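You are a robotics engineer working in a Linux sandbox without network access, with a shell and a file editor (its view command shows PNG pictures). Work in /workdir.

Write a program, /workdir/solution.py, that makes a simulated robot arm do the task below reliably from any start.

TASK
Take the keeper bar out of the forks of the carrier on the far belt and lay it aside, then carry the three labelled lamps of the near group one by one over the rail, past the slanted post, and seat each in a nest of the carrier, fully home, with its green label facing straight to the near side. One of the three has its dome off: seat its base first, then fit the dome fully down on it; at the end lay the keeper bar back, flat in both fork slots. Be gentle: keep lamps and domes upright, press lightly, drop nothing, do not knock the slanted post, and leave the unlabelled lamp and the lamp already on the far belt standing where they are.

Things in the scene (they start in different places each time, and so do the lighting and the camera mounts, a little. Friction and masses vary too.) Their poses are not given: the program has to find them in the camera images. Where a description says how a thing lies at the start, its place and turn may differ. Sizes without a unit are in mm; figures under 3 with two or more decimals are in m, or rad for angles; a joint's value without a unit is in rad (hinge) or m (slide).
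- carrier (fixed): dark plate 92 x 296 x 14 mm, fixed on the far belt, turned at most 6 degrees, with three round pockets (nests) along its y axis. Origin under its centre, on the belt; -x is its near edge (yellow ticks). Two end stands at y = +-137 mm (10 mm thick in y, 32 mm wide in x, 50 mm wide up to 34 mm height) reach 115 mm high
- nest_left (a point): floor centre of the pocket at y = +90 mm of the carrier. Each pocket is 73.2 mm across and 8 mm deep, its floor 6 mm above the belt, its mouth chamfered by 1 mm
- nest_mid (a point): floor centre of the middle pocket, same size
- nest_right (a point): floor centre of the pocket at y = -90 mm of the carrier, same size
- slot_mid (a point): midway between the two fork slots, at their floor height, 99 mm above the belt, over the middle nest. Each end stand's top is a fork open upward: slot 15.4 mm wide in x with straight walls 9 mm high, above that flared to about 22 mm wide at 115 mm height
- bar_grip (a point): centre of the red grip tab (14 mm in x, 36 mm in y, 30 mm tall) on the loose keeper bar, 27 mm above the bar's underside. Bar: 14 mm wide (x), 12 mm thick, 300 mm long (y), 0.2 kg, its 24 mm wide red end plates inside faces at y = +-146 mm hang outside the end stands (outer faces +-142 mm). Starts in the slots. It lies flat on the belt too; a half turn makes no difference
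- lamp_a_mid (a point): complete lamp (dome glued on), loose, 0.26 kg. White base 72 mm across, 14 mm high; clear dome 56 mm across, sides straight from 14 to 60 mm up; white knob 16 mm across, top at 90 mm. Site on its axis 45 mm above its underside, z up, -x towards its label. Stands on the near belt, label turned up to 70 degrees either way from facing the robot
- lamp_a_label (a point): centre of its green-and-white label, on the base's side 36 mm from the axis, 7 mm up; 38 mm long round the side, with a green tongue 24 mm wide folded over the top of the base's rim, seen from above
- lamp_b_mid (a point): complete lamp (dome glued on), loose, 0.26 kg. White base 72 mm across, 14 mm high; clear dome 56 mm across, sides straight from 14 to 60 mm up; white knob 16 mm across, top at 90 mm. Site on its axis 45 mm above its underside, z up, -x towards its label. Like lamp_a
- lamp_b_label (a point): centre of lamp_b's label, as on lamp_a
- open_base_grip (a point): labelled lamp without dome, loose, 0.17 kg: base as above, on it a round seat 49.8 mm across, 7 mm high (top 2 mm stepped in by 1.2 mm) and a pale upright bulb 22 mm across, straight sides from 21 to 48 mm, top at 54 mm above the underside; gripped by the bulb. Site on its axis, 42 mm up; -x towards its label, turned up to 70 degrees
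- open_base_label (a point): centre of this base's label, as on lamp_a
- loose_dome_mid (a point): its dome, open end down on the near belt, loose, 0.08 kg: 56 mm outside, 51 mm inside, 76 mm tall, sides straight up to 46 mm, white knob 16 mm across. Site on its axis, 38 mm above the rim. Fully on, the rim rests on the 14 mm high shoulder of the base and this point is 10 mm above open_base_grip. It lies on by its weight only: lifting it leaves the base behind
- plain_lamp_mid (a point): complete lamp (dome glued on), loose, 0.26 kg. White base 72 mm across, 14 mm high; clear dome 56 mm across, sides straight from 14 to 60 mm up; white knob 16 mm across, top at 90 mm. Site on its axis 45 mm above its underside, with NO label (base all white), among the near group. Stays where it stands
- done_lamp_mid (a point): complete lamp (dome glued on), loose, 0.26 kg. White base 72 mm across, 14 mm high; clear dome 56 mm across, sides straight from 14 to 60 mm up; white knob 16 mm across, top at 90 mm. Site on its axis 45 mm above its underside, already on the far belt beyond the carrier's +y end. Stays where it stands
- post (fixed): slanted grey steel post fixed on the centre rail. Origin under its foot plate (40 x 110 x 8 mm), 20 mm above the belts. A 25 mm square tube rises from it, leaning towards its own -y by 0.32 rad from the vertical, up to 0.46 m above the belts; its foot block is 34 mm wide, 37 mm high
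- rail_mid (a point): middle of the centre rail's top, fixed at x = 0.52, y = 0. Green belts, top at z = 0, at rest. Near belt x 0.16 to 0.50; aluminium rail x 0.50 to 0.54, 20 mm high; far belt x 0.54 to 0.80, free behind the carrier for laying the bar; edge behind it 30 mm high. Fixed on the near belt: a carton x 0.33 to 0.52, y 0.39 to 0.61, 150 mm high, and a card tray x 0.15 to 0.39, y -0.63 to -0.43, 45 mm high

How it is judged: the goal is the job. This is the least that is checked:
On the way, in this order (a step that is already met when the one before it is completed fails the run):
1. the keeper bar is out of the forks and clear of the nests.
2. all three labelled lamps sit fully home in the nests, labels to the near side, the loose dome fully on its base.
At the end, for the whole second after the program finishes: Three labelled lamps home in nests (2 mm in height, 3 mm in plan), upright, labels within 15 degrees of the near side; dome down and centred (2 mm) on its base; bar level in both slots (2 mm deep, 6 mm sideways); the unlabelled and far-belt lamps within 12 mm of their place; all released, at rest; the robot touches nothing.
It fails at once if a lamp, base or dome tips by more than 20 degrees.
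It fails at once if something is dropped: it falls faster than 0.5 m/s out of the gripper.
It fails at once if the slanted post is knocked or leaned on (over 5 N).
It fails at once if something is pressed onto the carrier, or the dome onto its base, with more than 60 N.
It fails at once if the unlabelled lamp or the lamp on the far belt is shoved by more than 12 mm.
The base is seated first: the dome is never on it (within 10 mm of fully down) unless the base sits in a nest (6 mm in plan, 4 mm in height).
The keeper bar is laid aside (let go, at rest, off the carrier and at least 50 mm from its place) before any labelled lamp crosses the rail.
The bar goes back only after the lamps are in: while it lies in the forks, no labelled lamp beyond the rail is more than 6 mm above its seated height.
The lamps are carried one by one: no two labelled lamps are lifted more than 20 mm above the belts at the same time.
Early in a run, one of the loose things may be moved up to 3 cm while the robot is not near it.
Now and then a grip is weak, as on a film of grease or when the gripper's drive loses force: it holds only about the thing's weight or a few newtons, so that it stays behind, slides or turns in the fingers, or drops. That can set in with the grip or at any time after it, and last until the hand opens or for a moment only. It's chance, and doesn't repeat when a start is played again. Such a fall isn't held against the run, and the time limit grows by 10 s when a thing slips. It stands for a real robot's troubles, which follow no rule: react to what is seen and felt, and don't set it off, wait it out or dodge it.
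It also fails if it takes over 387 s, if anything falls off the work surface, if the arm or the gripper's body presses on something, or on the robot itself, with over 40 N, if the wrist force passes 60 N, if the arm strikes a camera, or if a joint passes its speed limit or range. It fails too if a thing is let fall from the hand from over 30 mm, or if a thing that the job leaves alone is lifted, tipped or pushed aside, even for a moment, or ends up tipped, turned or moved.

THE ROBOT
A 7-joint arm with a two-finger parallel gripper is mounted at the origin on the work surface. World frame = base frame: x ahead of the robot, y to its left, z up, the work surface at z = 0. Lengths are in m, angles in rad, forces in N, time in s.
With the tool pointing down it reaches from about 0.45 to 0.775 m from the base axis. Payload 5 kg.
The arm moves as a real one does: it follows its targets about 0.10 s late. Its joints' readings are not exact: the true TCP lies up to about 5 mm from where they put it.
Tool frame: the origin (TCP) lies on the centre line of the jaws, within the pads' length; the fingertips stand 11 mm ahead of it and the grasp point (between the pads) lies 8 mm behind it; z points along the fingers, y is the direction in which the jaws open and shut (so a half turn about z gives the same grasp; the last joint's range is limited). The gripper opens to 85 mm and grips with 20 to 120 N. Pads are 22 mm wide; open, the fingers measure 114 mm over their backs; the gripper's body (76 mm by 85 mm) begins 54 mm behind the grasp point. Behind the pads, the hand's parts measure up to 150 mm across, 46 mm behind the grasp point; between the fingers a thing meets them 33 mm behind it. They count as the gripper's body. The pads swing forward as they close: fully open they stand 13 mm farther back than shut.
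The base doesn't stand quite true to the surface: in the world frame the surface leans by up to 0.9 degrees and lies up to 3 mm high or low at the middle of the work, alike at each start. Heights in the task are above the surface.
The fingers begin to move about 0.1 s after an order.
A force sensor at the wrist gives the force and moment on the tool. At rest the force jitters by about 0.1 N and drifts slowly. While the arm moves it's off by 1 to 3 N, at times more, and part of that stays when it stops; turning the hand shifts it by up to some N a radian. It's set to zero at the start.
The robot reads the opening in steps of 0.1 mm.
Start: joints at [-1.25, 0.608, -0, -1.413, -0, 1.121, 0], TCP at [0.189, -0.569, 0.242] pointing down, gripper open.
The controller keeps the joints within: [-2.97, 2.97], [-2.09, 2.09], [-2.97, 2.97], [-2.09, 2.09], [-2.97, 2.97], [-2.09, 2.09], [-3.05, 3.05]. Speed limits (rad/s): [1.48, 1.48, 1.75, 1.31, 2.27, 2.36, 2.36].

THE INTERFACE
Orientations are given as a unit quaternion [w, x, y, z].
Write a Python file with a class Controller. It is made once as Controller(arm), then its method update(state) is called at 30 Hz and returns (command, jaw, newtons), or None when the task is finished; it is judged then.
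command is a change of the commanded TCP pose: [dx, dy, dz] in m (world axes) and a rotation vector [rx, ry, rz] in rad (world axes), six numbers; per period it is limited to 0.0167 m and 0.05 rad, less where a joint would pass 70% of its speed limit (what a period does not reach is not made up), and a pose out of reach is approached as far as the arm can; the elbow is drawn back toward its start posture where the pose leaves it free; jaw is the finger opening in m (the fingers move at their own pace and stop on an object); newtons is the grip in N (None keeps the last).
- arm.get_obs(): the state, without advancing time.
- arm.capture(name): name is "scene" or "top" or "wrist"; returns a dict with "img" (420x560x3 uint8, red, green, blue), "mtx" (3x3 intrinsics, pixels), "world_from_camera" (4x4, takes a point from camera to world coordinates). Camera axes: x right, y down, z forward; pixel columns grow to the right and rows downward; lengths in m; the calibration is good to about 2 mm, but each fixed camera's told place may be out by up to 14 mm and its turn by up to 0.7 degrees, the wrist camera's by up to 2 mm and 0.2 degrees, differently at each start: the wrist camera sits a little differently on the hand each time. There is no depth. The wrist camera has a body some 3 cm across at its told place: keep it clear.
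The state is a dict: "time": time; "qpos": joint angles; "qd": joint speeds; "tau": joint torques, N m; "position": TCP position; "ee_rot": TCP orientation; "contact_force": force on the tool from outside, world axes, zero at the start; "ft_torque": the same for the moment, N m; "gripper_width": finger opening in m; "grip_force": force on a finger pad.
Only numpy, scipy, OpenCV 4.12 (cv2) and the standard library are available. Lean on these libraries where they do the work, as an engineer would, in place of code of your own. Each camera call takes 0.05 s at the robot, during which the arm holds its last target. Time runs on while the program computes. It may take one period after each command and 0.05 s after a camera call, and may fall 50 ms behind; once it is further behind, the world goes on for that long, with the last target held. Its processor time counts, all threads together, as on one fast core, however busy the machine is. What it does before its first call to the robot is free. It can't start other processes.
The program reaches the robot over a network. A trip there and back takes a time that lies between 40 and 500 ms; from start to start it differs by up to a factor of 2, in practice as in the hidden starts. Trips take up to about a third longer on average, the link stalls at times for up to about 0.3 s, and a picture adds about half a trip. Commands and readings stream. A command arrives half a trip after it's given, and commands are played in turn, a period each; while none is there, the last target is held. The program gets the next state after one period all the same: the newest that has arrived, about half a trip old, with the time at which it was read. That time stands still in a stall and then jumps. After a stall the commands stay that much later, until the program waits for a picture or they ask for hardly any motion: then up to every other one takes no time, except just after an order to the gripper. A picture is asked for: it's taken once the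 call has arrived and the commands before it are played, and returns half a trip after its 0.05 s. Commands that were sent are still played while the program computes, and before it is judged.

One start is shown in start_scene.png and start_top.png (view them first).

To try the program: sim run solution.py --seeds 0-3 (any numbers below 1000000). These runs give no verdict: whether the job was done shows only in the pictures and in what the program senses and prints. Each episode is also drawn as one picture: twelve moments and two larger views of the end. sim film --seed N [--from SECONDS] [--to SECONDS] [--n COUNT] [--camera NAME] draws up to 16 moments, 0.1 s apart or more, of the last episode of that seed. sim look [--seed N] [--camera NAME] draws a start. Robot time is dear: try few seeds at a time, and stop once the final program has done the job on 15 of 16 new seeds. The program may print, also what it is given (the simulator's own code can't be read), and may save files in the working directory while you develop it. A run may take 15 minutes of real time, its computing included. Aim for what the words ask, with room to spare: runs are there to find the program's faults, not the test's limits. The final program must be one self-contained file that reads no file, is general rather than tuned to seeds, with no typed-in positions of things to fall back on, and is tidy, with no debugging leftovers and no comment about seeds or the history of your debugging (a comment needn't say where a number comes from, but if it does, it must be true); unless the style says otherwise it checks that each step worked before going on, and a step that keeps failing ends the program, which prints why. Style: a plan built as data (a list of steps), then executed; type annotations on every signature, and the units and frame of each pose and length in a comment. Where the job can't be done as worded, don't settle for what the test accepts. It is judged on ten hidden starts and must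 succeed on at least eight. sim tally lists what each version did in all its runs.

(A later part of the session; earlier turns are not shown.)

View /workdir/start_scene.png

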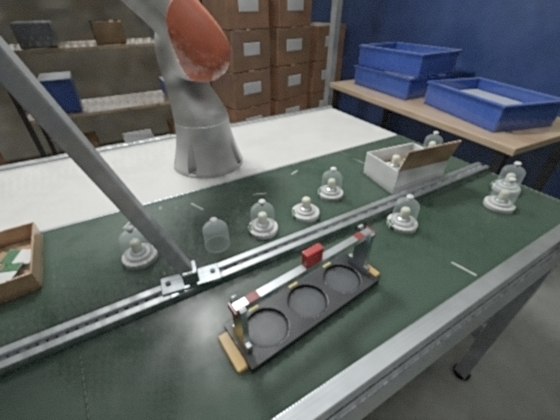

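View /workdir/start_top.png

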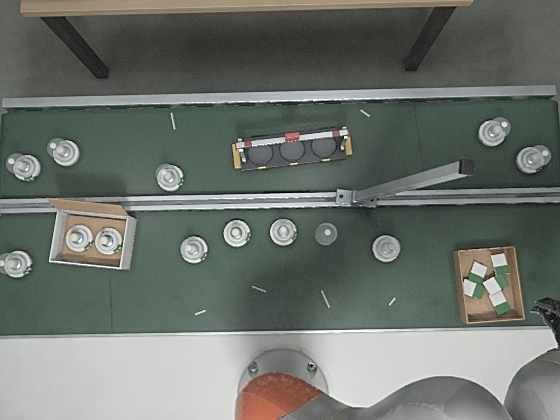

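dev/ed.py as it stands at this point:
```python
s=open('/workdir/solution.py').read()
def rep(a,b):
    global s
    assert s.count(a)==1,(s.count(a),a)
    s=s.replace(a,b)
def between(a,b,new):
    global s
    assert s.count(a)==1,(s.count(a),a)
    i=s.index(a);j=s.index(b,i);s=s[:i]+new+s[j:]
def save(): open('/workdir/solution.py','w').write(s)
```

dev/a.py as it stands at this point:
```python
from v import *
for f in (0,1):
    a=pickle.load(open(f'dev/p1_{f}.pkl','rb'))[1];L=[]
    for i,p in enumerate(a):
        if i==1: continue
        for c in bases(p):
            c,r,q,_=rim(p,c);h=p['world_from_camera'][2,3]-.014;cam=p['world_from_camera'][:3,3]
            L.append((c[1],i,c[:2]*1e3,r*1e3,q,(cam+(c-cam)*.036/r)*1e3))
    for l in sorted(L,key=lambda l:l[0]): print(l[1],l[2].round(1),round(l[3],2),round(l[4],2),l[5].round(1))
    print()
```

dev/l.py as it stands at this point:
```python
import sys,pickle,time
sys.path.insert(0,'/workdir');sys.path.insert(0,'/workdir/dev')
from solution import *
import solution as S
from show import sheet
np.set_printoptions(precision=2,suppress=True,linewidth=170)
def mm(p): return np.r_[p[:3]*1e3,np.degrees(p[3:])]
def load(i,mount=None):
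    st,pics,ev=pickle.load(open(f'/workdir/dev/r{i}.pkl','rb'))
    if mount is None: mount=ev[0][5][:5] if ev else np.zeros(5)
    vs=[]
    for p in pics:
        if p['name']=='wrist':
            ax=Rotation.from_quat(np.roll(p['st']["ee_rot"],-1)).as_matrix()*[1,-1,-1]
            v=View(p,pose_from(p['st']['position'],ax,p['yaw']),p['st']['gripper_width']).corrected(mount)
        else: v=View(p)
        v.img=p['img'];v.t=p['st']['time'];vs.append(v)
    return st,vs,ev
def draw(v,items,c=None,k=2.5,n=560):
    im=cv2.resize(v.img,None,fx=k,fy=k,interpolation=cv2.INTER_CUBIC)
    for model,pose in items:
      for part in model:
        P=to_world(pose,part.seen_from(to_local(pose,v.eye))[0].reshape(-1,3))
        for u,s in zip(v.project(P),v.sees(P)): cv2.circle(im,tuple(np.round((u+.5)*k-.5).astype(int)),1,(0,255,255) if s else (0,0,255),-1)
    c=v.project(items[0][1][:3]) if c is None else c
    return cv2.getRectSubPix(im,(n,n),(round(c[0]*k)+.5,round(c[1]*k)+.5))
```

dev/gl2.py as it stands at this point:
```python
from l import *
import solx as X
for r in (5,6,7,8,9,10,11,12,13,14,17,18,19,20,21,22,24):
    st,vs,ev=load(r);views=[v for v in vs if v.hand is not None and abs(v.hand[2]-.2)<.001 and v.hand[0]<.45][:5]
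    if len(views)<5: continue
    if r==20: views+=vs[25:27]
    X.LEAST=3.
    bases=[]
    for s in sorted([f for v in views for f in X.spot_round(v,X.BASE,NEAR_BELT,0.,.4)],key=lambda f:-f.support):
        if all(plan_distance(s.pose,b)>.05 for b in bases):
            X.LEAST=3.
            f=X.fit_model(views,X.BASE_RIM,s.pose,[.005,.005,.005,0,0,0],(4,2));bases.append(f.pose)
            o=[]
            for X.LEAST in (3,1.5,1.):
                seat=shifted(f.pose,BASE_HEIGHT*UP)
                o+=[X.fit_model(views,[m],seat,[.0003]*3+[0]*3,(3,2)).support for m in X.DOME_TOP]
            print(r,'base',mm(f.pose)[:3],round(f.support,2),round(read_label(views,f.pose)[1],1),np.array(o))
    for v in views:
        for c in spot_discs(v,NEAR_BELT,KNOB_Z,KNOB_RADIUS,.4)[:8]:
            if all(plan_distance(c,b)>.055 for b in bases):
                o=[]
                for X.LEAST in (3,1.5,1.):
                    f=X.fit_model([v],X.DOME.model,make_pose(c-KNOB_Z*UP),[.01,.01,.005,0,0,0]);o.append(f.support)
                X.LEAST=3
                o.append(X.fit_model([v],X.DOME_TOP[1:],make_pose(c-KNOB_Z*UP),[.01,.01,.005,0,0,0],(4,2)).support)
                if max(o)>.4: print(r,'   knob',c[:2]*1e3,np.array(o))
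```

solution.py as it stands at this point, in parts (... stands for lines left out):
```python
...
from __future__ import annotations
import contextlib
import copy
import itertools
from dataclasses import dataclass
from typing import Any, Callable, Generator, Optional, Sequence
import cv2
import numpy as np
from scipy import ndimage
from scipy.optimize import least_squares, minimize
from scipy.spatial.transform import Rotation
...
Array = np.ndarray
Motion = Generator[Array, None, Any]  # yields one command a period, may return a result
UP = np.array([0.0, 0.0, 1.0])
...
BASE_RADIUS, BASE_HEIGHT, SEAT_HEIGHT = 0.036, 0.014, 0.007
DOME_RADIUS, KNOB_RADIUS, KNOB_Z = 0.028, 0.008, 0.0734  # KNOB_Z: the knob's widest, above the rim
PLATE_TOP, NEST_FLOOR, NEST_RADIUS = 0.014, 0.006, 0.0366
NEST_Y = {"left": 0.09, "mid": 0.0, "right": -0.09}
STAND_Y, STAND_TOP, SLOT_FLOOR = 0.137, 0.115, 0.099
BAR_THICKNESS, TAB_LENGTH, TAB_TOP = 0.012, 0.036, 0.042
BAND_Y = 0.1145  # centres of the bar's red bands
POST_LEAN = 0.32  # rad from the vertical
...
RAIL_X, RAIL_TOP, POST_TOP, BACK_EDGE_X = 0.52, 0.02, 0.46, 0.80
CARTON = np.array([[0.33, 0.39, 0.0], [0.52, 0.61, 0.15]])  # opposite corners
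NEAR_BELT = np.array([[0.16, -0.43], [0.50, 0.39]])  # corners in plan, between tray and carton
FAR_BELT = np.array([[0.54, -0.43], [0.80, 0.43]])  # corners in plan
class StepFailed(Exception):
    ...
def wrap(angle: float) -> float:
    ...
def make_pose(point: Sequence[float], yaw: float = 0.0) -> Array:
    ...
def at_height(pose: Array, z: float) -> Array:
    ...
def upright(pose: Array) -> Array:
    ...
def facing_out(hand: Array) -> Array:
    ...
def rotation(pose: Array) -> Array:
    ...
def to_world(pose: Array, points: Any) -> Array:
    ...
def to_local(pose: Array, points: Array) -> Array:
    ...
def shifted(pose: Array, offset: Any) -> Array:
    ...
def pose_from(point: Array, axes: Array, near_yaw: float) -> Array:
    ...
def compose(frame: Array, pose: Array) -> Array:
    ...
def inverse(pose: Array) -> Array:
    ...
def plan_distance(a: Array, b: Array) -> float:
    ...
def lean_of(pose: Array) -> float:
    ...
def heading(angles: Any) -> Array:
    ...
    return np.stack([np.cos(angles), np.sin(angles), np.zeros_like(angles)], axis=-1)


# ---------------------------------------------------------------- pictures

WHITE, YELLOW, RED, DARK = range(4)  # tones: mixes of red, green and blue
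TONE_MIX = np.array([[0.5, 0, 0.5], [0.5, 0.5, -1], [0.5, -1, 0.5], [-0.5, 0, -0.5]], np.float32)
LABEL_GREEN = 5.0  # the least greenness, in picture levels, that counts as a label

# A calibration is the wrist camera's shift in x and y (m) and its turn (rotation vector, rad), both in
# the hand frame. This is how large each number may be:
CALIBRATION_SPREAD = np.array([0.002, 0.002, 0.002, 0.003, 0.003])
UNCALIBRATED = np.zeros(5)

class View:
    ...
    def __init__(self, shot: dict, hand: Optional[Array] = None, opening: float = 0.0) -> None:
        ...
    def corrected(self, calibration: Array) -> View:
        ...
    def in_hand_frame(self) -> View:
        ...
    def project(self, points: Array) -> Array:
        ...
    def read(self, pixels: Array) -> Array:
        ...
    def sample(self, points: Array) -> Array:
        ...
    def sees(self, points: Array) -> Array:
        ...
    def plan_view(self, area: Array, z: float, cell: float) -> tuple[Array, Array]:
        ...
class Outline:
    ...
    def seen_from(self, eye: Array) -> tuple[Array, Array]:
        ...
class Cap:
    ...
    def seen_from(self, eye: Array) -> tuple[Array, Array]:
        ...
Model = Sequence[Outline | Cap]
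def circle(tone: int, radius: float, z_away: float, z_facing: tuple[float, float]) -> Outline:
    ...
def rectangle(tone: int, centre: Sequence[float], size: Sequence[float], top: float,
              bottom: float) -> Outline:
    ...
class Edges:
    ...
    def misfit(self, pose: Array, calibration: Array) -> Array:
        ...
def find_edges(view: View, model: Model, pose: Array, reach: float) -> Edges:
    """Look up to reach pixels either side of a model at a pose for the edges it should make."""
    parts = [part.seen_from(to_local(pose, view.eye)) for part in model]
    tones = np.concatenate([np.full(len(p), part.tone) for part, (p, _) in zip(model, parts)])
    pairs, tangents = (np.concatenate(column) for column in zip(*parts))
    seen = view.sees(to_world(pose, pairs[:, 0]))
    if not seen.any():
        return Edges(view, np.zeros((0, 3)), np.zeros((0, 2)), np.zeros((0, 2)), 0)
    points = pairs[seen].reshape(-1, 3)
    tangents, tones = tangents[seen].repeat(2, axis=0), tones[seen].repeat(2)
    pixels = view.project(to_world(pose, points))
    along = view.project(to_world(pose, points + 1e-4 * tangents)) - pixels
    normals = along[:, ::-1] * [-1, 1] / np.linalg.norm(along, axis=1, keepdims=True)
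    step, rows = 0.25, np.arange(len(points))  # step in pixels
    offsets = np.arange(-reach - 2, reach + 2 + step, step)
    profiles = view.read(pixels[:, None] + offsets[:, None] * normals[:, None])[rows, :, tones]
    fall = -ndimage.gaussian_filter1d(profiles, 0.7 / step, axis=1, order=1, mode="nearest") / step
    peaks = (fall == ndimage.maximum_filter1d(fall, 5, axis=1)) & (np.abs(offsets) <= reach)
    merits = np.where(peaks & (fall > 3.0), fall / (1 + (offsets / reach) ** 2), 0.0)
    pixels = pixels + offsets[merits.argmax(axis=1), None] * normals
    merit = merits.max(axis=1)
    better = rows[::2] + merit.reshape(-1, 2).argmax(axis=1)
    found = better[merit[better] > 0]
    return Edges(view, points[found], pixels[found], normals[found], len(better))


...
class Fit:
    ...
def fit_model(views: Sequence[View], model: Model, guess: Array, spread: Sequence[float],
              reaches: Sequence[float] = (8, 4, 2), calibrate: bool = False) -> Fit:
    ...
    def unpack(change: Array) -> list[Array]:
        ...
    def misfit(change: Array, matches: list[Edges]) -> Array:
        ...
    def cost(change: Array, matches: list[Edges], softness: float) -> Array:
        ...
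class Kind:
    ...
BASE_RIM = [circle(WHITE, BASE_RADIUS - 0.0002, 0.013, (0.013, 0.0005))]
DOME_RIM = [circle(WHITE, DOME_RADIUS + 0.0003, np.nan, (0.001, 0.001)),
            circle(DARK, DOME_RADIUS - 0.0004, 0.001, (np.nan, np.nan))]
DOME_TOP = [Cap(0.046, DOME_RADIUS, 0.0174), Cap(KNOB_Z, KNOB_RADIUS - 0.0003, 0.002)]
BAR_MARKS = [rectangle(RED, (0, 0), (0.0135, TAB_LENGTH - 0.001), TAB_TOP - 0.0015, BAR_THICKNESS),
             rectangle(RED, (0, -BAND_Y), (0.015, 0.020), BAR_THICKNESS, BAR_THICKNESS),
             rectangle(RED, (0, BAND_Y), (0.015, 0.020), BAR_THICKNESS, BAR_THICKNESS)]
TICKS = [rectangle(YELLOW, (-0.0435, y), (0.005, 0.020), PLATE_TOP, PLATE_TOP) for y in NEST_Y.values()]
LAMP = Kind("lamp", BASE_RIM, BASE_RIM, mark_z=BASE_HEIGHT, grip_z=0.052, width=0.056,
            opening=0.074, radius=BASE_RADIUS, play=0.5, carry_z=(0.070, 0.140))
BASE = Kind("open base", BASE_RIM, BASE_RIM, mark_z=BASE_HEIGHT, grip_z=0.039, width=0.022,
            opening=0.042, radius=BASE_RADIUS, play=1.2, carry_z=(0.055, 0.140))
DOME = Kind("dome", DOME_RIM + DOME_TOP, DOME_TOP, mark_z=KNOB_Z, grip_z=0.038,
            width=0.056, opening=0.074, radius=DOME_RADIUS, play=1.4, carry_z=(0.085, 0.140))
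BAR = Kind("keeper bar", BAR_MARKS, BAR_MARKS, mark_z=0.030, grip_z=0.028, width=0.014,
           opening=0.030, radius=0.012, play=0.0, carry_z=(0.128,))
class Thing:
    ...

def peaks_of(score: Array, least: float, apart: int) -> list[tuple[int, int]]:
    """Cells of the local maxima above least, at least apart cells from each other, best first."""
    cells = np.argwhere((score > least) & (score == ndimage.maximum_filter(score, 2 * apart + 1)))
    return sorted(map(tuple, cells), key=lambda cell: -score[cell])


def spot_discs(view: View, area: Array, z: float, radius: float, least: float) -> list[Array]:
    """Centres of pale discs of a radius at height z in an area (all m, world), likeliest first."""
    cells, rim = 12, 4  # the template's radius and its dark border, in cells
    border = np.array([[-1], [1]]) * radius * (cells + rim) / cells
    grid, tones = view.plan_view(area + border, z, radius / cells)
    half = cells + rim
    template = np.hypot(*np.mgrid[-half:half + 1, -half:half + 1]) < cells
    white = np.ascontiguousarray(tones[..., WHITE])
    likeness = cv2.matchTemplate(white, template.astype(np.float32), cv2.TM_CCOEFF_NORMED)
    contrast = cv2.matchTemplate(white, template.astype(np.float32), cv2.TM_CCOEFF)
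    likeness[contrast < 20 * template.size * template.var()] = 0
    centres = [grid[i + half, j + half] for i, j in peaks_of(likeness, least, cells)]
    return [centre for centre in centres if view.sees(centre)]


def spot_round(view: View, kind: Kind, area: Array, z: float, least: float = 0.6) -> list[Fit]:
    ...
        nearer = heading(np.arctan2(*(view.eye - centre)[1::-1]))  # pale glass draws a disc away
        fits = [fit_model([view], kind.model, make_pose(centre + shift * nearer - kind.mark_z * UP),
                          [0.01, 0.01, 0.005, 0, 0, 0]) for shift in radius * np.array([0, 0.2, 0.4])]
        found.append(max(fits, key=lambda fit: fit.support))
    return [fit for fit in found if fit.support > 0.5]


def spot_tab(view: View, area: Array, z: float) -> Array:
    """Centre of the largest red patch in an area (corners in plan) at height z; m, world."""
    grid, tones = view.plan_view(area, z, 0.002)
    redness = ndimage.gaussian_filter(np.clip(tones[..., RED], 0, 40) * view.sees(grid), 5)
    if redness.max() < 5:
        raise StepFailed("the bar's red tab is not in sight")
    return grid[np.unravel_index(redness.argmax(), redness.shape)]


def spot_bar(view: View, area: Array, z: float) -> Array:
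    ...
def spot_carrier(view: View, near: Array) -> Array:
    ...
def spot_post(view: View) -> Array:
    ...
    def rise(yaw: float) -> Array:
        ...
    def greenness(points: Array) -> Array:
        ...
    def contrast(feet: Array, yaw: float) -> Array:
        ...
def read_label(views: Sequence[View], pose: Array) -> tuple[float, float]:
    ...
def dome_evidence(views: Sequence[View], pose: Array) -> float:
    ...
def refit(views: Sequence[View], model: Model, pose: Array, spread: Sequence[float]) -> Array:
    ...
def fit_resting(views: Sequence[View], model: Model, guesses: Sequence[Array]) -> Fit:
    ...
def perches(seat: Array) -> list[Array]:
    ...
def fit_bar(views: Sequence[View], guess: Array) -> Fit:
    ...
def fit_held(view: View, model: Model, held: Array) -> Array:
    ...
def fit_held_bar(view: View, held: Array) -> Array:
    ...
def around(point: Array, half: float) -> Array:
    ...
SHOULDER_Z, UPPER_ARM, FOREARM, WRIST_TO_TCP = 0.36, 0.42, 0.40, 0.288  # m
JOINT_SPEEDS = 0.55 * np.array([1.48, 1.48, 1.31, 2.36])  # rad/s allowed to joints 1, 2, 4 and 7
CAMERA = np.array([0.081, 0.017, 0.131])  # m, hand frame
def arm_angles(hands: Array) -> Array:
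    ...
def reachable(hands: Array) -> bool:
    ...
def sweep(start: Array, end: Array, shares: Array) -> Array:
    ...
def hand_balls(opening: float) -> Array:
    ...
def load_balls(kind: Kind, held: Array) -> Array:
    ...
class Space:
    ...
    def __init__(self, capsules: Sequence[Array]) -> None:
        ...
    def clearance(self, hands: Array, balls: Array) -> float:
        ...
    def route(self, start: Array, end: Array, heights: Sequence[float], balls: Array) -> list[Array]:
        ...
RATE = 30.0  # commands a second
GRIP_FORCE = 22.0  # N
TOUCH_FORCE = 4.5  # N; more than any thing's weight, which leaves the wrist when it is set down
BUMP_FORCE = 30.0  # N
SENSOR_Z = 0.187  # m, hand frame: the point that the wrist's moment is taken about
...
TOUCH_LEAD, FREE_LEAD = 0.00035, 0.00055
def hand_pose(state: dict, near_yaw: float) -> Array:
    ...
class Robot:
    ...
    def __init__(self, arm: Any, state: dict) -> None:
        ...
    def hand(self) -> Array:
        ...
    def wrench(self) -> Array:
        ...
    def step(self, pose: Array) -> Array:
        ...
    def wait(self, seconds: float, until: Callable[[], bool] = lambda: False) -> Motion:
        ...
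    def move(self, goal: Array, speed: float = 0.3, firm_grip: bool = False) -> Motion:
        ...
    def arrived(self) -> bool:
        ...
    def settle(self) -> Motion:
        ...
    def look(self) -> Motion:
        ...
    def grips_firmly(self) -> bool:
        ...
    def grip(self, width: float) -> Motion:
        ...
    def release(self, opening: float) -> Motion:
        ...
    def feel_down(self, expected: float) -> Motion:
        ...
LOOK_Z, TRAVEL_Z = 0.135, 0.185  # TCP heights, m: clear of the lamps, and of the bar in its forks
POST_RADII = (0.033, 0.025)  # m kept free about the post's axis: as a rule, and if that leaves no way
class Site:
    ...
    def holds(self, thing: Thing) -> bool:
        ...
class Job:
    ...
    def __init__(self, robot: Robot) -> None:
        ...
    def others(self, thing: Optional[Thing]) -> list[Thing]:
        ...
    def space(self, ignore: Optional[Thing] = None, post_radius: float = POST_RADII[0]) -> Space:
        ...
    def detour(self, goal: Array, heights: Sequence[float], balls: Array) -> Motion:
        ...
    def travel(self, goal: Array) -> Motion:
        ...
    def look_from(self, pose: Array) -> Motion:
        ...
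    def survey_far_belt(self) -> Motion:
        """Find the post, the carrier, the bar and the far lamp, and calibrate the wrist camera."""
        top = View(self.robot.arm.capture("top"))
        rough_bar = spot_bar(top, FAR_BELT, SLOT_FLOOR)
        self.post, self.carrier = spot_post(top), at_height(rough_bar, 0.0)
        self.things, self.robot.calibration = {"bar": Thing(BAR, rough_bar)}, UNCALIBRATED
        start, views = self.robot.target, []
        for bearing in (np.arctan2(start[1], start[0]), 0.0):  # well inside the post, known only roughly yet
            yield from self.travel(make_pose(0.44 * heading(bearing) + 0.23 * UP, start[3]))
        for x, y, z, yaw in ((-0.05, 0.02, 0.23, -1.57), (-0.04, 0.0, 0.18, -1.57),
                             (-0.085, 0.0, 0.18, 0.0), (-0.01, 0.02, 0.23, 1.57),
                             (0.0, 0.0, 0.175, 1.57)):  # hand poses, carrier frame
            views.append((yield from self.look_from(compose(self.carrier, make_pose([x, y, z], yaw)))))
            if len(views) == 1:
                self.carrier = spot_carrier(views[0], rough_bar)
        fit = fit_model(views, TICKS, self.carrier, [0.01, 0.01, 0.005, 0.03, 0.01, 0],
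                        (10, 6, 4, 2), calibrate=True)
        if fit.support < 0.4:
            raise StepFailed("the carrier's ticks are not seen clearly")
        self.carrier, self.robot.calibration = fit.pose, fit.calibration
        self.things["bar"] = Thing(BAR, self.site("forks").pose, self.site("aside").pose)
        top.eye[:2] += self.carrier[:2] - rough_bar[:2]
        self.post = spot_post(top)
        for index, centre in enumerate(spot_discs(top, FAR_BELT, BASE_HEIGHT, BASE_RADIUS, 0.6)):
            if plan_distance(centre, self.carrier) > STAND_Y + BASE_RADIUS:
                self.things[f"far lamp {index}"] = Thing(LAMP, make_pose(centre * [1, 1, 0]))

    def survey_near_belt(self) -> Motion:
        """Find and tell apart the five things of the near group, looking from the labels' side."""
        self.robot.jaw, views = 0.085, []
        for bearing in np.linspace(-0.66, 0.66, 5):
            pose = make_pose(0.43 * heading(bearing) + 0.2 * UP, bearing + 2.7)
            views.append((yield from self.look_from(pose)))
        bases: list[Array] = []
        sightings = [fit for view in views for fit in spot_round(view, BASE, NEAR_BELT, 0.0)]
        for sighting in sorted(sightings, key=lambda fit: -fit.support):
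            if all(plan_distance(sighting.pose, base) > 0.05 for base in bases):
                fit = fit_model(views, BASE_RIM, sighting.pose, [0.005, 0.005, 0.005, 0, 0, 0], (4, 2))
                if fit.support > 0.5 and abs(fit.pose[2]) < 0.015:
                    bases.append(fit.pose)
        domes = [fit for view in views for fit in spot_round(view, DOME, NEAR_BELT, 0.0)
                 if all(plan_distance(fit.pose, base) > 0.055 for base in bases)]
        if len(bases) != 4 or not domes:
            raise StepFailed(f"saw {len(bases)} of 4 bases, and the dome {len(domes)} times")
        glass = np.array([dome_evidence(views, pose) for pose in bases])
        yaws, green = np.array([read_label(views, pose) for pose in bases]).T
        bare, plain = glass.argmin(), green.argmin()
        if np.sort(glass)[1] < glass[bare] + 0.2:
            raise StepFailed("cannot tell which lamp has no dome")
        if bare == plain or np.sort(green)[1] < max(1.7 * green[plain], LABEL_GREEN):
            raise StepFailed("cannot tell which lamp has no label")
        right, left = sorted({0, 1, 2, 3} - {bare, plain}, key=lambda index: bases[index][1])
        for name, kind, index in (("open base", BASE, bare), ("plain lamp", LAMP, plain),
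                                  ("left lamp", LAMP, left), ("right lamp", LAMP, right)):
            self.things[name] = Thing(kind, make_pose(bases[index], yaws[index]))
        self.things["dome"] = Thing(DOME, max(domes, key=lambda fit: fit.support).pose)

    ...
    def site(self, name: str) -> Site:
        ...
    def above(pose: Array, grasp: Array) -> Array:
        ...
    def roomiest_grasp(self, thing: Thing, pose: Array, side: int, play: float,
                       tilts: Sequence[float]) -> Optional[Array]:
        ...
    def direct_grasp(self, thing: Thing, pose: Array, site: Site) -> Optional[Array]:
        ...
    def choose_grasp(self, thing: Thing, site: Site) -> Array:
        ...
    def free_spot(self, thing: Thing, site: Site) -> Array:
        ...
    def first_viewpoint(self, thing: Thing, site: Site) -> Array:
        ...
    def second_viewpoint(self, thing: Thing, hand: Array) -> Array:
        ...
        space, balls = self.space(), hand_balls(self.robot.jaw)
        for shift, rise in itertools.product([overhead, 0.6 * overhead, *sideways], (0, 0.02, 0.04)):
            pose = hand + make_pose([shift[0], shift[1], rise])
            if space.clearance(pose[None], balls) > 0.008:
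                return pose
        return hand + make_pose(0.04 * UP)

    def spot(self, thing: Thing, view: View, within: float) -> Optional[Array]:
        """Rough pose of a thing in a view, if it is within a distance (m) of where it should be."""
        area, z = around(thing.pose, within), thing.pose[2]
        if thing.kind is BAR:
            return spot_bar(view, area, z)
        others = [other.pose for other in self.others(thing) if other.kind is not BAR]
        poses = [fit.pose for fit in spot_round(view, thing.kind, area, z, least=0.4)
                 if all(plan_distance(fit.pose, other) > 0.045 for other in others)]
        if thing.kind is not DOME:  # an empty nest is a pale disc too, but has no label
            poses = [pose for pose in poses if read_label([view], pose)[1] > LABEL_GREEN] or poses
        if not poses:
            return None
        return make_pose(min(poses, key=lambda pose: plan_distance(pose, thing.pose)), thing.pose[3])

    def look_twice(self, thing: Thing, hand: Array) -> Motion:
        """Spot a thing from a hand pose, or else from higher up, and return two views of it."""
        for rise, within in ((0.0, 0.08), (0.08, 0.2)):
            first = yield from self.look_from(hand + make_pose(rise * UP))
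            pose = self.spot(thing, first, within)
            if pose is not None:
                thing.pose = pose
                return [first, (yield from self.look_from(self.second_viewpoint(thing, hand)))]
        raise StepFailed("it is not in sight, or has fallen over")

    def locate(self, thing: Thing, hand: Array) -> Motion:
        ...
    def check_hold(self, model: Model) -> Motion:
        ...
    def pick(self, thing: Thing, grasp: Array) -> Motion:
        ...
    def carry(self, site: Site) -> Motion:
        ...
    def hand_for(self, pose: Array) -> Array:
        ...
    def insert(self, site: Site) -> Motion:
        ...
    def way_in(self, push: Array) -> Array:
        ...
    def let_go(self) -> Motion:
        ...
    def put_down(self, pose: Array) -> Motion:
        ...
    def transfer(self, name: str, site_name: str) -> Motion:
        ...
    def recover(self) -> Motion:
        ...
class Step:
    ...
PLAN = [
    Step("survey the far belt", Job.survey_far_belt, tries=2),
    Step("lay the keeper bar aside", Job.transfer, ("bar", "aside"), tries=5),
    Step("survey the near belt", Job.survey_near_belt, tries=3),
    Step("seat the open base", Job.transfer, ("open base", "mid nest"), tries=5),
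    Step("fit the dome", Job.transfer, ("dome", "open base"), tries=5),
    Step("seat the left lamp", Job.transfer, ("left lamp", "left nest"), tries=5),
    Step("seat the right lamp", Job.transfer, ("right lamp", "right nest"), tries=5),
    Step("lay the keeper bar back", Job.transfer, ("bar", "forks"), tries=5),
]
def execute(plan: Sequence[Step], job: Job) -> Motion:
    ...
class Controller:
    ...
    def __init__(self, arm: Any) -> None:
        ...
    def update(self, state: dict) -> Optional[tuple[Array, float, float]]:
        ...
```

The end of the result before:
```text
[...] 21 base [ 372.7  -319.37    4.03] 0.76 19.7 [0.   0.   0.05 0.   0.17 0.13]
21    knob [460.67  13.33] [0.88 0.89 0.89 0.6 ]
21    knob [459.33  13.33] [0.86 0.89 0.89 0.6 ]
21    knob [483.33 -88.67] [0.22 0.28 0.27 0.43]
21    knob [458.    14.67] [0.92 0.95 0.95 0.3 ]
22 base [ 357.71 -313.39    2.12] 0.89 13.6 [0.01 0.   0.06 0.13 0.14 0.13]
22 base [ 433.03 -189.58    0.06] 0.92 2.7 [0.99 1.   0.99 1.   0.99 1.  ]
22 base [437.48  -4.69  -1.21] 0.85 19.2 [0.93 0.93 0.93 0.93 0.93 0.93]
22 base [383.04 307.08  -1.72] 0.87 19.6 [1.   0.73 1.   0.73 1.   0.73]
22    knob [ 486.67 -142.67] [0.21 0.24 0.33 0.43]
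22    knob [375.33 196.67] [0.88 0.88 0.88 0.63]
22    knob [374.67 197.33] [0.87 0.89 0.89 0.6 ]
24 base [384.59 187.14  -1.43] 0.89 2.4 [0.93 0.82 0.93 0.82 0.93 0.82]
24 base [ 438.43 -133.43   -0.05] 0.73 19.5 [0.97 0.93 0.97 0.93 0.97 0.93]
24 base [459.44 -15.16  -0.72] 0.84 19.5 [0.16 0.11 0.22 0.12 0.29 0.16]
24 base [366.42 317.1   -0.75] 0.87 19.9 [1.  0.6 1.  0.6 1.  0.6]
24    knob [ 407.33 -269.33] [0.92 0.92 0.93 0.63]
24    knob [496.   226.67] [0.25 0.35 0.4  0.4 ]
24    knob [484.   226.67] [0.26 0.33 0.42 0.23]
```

```bash
cd /workdir/dev && python3 - <<'E'
from ed import *
rep("(fall > 3.0)","(fall > EDGE_FALL)")
rep("LABEL_GREEN = 5.0","EDGE_FALL = 2.0  # the least fall of a tone, in picture levels a pixel, that counts as an edge\nLABEL_GREEN = 5.0")
between('def spot_discs(','    cells, rim','''def spot_discs(view: View, area: Array, z: float, radius: float) -> list[tuple[Array, float]]:
    """Centres and likenesses (0 to 1) of pale discs of a radius at height z in an area; m, world."""
''')
between('    centres = [grid[i + half','def spot_tab','''    discs = [(grid[i + half, j + half], likeness[i, j]) for i, j in peaks_of(likeness, 0.4, cells)]
    return [disc for disc in discs if view.sees(disc[0])]


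def spot_round(view: View, kind: Kind, area: Array, z: float) -> list[Fit]:
    """Bases or domes standing in an area (corners in plan) at about height z; m, world."""
    radius, found = KNOB_RADIUS if kind is DOME else BASE_RADIUS, []
    for centre, likeness in spot_discs(view, area, z + kind.mark_z, radius)[:6]:
        nearer = heading(np.arctan2(*(view.eye - centre)[1::-1]))  # pale glass draws a disc away
        fits = [fit_model([view], kind.model, make_pose(centre + shift * nearer - kind.mark_z * UP),
                          [0.01, 0.01, 0.005, 0, 0, 0]) for shift in radius * np.array([0, 0.2, 0.4])]
        best = max(fits, key=lambda fit: fit.support)
        if best.support > (0.25 if likeness > 0.8 else 0.5):  # against glare, only a dome's knob shows
            found.append(best)
    return found


''')
rep('''        for index, centre in enumerate(spot_discs(top, FAR_BELT, BASE_HEIGHT, BASE_RADIUS, 0.6)):
            if plan_distance(centre, self.carrier) > STAND_Y + BASE_RADIUS:''','''        for index, (centre, likeness) in enumerate(spot_discs(top, FAR_BELT, BASE_HEIGHT, BASE_RADIUS)):
            if likeness > 0.6 and plan_distance(centre, self.carrier) > STAND_Y + BASE_RADIUS:''')
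rep("area, z, least=0.4)","area, z)")
rep("np.linspace(-0.66, 0.66, 5)","np.linspace(-0.78, 0.78, 7)")
between('        """Spot a thing from a hand pose, or else','        raise StepFailed("it is not in sight','''        """Spot a thing from a hand pose or beside it, or else from higher up; return two views of it."""
        for rise, within in ((0.0, 0.08), (0.08, 0.2)):
            first = yield from self.look_from(hand + make_pose(rise * UP))
            spotted = self.spot(thing, first, within)
            second = yield from self.look_from(self.second_viewpoint(thing, hand))
            if spotted or self.spot(thing, second, within):
                return [first, second]
''')
between('    def spot(self, thing','        others = [other.pose','''    def spot(self, thing: Thing, view: View, within: float) -> bool:
        """Update a thing's pose roughly, if a view shows it within a distance (m) of where it should be."""
        area, z = around(thing.pose, within), thing.pose[2]
        if thing.kind is BAR:
            thing.pose = spot_bar(view, area, z)
            return True
''')
between('        if not poses:\n            return None','    def look_twice','''        if poses:
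            nearest = min(poses, key=lambda pose: plan_distance(pose, thing.pose))
            thing.pose = make_pose(nearest, thing.pose[3])
        return bool(poses)

''')
save()
E
cat > gl2.py <<'E'
from l import *
for r in (5,6,7,10,12,13,14,18,19,20,21,22,24):
    st,vs,ev=load(r);views=[v for v in vs if v.hand is not None and abs(v.hand[2]-.2)<.001 and v.hand[0]<.45][:5]
    if r==20: views+=vs[25:27]
    bases=[];t=time.time()
    for s in sorted([f for v in views for f in spot_round(v,BASE,NEAR_BELT,0.)],key=lambda f:-f.support):
        if all(plan_distance(s.pose,b)>.05 for b in bases):
            f=fit_model(views,BASE_RIM,s.pose,[.005,.005,.005,0,0,0],(4,2))
            if f.support>.5:bases.append(f.pose)
            print(r,'base',mm(f.pose)[:3],round(f.support,2),round(read_label(views,f.pose)[1],1),round(dome_evidence(views,f.pose),2))
    for v in views:
        print(r,'   knobs',[(tuple((c[:2]*1e3).round().astype(int).tolist()),round(float(k),2)) for c,k in spot_discs(v,NEAR_BELT,KNOB_Z,KNOB_RADIUS)[:6] if k>.55 and all(plan_distance(c,b)>.055 for b in bases)],
          [(mm(f.pose)[:3],round(f.support,2)) for f in spot_round(v,DOME,NEAR_BELT,0.) if all(plan_distance(f.pose,b)>.055 for b in bases)])
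    print(time.time()-t, [(c[:2].round(2),round(float(k),2)) for c,k in spot_discs(vs[0],FAR_BELT,.014,.036)])
E
OMP_NUM_THREADS=1 python3 gl2.py | grep -v '\[\] \[\]'
```

```text
5 base [441.17  26.09  -2.14] 0.76 2.0 0.76
5 base [436.91 -95.74  -0.12] 0.7 19.7 0.11
5 base [443.37 125.62  -1.57] 0.7 18.3 0.83
5 base [327.45 350.81  -1.98] 0.78 15.8 0.97
5    knobs [((375, -290), 0.93), ((473, -236), 0.62), ((475, -217), 0.61), ((474, -258), 0.6), ((361, -423), 0.58)] [(array([ 373.97, -290.21,    1.83]), 0.89)]
5    knobs [((481, -219), 0.57), ((481, -188), 0.56), ((481, -201), 0.56)] []
5    knobs [((476, 72), 0.6), ((495, 69), 0.59)] []
5    knobs [((481, 226), 0.61), ((462, 227), 0.61)] []
3.286957263946533 [(array([0.59, 0.33]), 0.86), (array([ 0.6 , -0.43]), 0.51), (array([ 0.66, -0.07]), 0.42)]
6 base [425.87 -16.89  -1.31] 0.96 1.7 0.86
6 base [ 432.27 -133.05   -0.09] 0.89 19.6 0.17
6 base [294.84 320.13  -0.87] 0.87 12.0 0.87
6 base [428.99 111.12  -1.79] 0.83 19.1 0.93
6    knobs [((410, -261), 0.92), ((497, -225), 0.64), ((495, -330), 0.63), ((475, -317), 0.61), ((476, -352), 0.56)] [(array([ 407.73, -260.39,    3.23]), 0.91)]
6    knobs [((419, -237), 0.6), ((483, -242), 0.58), ((484, -268), 0.56)] []
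6    knobs [((484, -95), 0.67), ((483, -79), 0.57), ((483, -30), 0.57), ((483, -61), 0.57)] []
6    knobs [((477, 69), 0.68), ((496, 225), 0.65), ((498, 67), 0.62)] []
6    knobs [((465, 225), 0.71), ((485, 223), 0.63), ((465, 245), 0.58)] []
3.157940149307251 [(array([0.62, 0.31]), 0.8), (array([0.75, 0.12]), 0.51), (array([ 0.75, -0.06]), 0.46), (array([0.74, 0.29]), 0.45)]
7 base [ 399.22 -234.16   -1.4 ] 0.93 4.0 0.95
7 base [435.94  67.75  -3.45] 0.85 19.0 0.91
7 base [421.33 181.2   -3.48] 0.9 19.2 0.06
7 base [391.22 308.61  -3.82] 0.87 17.1 1.0
7 base [ 407.09 -146.62  -17.1 ] 0.27 3.3 0.12
7    knobs [((398, -141), 0.94), ((493, -327), 0.56), ((471, -313), 0.55)] [(array([ 398.18, -141.24,    0.49]), 0.91)]
7    knobs [((398, -140), 0.93), ((481, -285), 0.57)] [(array([ 398.76, -140.39,   -1.21]), 0.89)]
7    knobs [((398, -139), 0.9), ((500, -101), 0.57), ((481, -91), 0.56)] [(array([ 398.75, -139.74,   -0.48]), 0.96)]
7    knobs [((493, 223), 0.63), ((495, 69), 0.63)] []
7    knobs [((481, 225), 0.65), ((461, 226), 0.6)] []
2.941619634628296 [(array([0.59, 0.33]), 0.87), (array([ 0.58, -0.39]), 0.47), (array([0.68, 0.1 ]), 0.43)]
10 base [370.3  344.21   0.08] 0.97 19.9 0.16
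10 base [ 405.51 -142.75    0.37] 0.94 2.5 0.91
10 base [410.35 183.4   -0.95] 0.85 19.9 0.95
10 base [453.59 -17.05  -0.37] 0.84 19.2 0.81
10    knobs [((329, -352), 0.92), ((496, -327), 0.61)] [(array([ 328.58, -349.64,    5.14]), 0.92)]
10    knobs [((481, -139), 0.55)] []
10    knobs [((483, -91), 0.57)] []
10    knobs [((497, 69), 0.62), ((495, 228), 0.62), ((477, 71), 0.59)] []
10    knobs [((483, 227), 0.62), ((463, 227), 0.58), ((463, 371), 0.58)] []
2.326556444168091 [(array([0.57, 0.34]), 0.65), (array([0.65, 0.07]), 0.44), (array([ 0.65, -0.1 ]), 0.43), (array([ 0.65, -0.02]), 0.41)]
12 base [ 414.64 -207.06    0.75] 0.84 19.6 0.07
12 base [448.76  25.04  -1.89] 0.86 19.7 0.93
12 base [ 347.36 -299.02    1.06] 0.92 3.6 0.97
12 base [312.37 331.07   5.7 ] 0.65 19.4 0.77
12    knobs [((481, -175), 0.58)] []
12    knobs [((500, -126), 0.58)] []
12    knobs [((404, 183), 0.78)] [(array([404.32, 183.58,  -0.25]), 0.93)]
12    knobs [((403, 183), 0.93), ((497, 67), 0.63), ((495, 224), 0.6)] [(array([403.69, 184.07,  -0.04]), 0.87)]
12    knobs [((403, 184), 0.92), ((483, 224), 0.65), ((464, 225), 0.65), ((403, 57), 0.59), ((399, 374), 0.56)] [(array([403.12, 184.66,  -0.56]), 0.91)]
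2.315678834915161 [(array([0.61, 0.29]), 0.88)]
13 base [433.38 153.01  -1.59] 0.84 2.2 0.89
13 base [ 350.83 -324.06    2.48] 0.84 19.4 0.02
13 base [439.89  69.53  -1.51] 0.72 16.5 0.78
13 base [328.43 333.84  -1.98] 0.82 17.4 0.98
13 base [ 431.82 -132.28   -3.48] 0.31 2.4 0.12
13    knobs [((425, -127), 0.9), ((476, -228), 0.61), ((475, -239), 0.58)] [(array([ 423.91, -129.24,    2.75]), 0.95)]
13    knobs [((424, -127), 0.93), ((484, -290), 0.63), ((482, -211), 0.61), ((481, -223), 0.57)] [(array([ 423.56, -128.01,    2.1 ]), 0.86)]
13    knobs [((423, -127), 0.9), ((484, -91), 0.57)] [(array([ 423.1 , -127.06,    1.58]), 0.92)]
13    knobs [((497, 69), 0.6)] []
13    knobs [((483, 227), 0.64), ((463, 228), 0.64)] []
2.3874075412750244 [(array([0.6 , 0.34]), 0.63), (array([ 0.54, -0.23]), 0.46), (array([ 0.6 , -0.43]), 0.44), (array([ 0.66, -0.12]), 0.41), (array([ 0.54, -0.14]), 0.41)]
14 base [382.79 177.54  -3.67] 0.95 1.4 0.85
14 base [446.52  -4.07  -2.47] 0.9 19.9 0.16
14 base [ 403.79 -138.29   -1.43] 0.85 16.5 0.91
14 base [ 336.85 -263.4     0.07] 0.86 11.0 0.88
14    knobs [((492, -241), 0.58), ((473, -240), 0.57), ((475, -207), 0.56)] []
14    knobs [((477, 68), 0.59), ((496, 66), 0.56), ((495, 222), 0.55)] []
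14    knobs [((305, 319), 0.94), ((483, 223), 0.65), ((465, 225), 0.57), ((399, 372), 0.56)] [(array([305.73, 319.43,  -1.19]), 0.88)]
2.2788805961608887 [(array([0.64, 0.33]), 0.86), (array([ 0.59, -0.43]), 0.57), (array([0.67, 0.05]), 0.44), (array([ 0.66, -0.11]), 0.43)]
18 base [ 398.77 -158.99    1.51] 0.93 17.4 0.07
18 base [436.24 145.94  -0.58] 0.87 19.4 0.96
18 base [388.07 268.24  -1.14] 0.92 2.0 1.0
18 base [ 320.34 -314.19    2.96] 0.87 18.6 0.52
18    knobs [((495, -327), 0.57), ((475, -314), 0.56)] []
18    knobs [((422, -40), 0.94), ((483, -292), 0.64), ((500, -111), 0.59), ((480, -110), 0.55)] [(array([420.98, -40.08,   2.27]), 0.87)]
18    knobs [((422, -40), 0.92), ((481, -92), 0.62)] [(array([421.13, -39.45,   1.41]), 0.88)]
18    knobs [((422, -41), 0.88), ((496, 67), 0.64), ((477, 70), 0.63), ((494, 226), 0.63)] [(array([422.31, -41.04,  -1.85]), 0.58)]
18    knobs [((483, 225), 0.64), ((464, 226), 0.63)] []
2.443122625350952 [(array([0.6 , 0.31]), 0.86), (array([ 0.6 , -0.11]), 0.41)]
19 base [371.98 297.75  -1.64] 0.9 19.1 0.05
19 base [ 423.8  -173.58   -0.46] 0.85 15.9 0.88
19 base [432.06 125.59  -2.83] 0.91 1.8 0.8
19 base [452.74 -30.9   -1.37] 0.84 15.5 0.73
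19    knobs [((377, -271), 0.89), ((496, -329), 0.63), ((219, -424), 0.6), ((475, -315), 0.59)] [(array([ 375.93, -271.21,    0.46]), 0.54)]
19    knobs [((484, -292), 0.67), ((482, -122), 0.58)] []
19    knobs [((485, -93), 0.66)] []
19    knobs [((477, 71), 0.7), ((498, 68), 0.67), ((496, 226), 0.65)] []
19    knobs [((465, 227), 0.71), ((484, 227), 0.68), ((464, 245), 0.58), ((466, 59), 0.57)] []
2.323126792907715 [(array([0.61, 0.33]), 0.82), (array([ 0.64, -0.04]), 0.44), (array([ 0.75, -0.34]), 0.43), (array([ 0.75, -0.42]), 0.42), (array([0.62, 0.13]), 0.41), (array([ 0.75, -0.24]), 0.41)]
20 base [463.79   4.59   1.21] 0.78 19.1 0.18
20 base [412.19 203.1    1.09] 0.73 18.7 0.71
20 base [ 387.28 -301.      2.81] 0.86 19.6 1.0
20 base [ 387.16 -181.5     1.71] 0.87 2.4 0.78
20    knobs [((479, -246), 0.58), ((495, -327), 0.56), ((473, -160), 0.55)] []
20    knobs [((483, -292), 0.61), ((485, -227), 0.58), ((483, -259), 0.56), ((481, -143), 0.55)] []
20    knobs [((483, -93), 0.58)] []
20    knobs [((496, 67), 0.64), ((477, 69), 0.62), ((495, 225), 0.56)] []
20    knobs [((375, 315), 0.93), ((483, 224), 0.61), ((463, 225), 0.58), ((482, 365), 0.55)] [(array([374.17, 314.44,   0.33]), 0.92)]
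20    knobs [((375, 314), 0.87)] [(array([375.81, 314.53,  -4.92]), 0.51)]
20    knobs [((375, 315), 0.92)] [(array([375.22, 314.3 ,  -2.42]), 0.49)]
3.1480863094329834 [(array([0.57, 0.35]), 0.64), (array([ 0.62, -0.  ]), 0.46), (array([ 0.62, -0.09]), 0.45), (array([ 0.58, -0.43]), 0.43)]
21 base [426.29 184.38  -0.99] 0.77 16.9 0.93
21 base [375.74 279.27  -2.28] 0.9 1.7 0.73
21 base [ 419.86 -156.47   -0.29] 0.78 19.5 0.71
21 base [ 372.7  -319.37    4.03] 0.76 19.7 0.02
21 base [478.85   0.57  -5.65] 0.23 2.6 0.17
21    knobs [((496, -327), 0.6), ((474, -238), 0.59), ((496, -238), 0.58), ((480, -219), 0.58)] []
21    knobs [((461, 13), 0.85), ((483, -290), 0.64), ((482, -221), 0.58), ((486, -203), 0.57)] [(array([459.31,  12.17,   1.79]), 0.89)]
21    knobs [((459, 13), 0.94), ((483, -89), 0.58)] [(array([458.3,  13.1,   1.4]), 0.89)]
21    knobs [((458, 15), 0.88), ((497, 70), 0.61), ((477, 72), 0.6), ((495, 228), 0.6)] [(array([457.76,  13.87,   0.01]), 0.93)]
21    knobs [((483, 228), 0.61), ((464, 229), 0.6)] []
2.413820743560791 [(array([0.6 , 0.33]), 0.59), (array([ 0.63, -0.42]), 0.53), (array([ 0.54, -0.15]), 0.41), (array([ 0.61, -0.36]), 0.41)]
22 base [ 357.7  -313.38    2.14] 0.89 13.6 0.04
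22 base [ 433.03 -189.58    0.06] 0.92 2.7 0.98
22 base [437.48  -4.69  -1.21] 0.85 19.2 0.93
22 base [383.04 307.07  -1.7 ] 0.88 19.6 1.0
22    knobs [((496, -331), 0.57)] []
22    knobs [((487, -132), 0.61), ((482, -113), 0.6)] []
22    knobs [((483, -93), 0.61)] []
22    knobs [((375, 197), 0.94), ((499, 67), 0.63), ((479, 69), 0.62)] [(array([374.99, 197.03,   0.58]), 0.88)]
22    knobs [((375, 197), 0.93), ((485, 225), 0.66), ((466, 226), 0.65), ((396, 375), 0.55)] [(array([374.48, 197.92,   0.14]), 0.89)]
2.234125852584839 [(array([0.6 , 0.28]), 0.88)]
24 base [384.58 187.15  -1.42] 0.9 2.4 0.9
24 base [ 438.42 -133.42   -0.04] 0.73 19.5 0.94
24 base [459.42 -15.16  -0.7 ] 0.84 19.5 0.14
24 base [366.43 317.1   -0.74] 0.88 19.9 1.0
24    knobs [((407, -269), 0.92), ((496, -329), 0.6), ((477, -316), 0.56)] [(array([ 405.94, -268.57,    4.19]), 0.92)]
24    knobs [((484, -93), 0.56)] []
24    knobs [((497, 68), 0.65), ((477, 71), 0.61), ((496, 227), 0.6)] []
24    knobs [((465, 372), 0.6), ((484, 227), 0.58)] []
2.3178904056549072 [(array([0.66, 0.3 ]), 0.88), (array([0.66, 0.1 ]), 0.47), (array([ 0.65, -0.07]), 0.43)]
```

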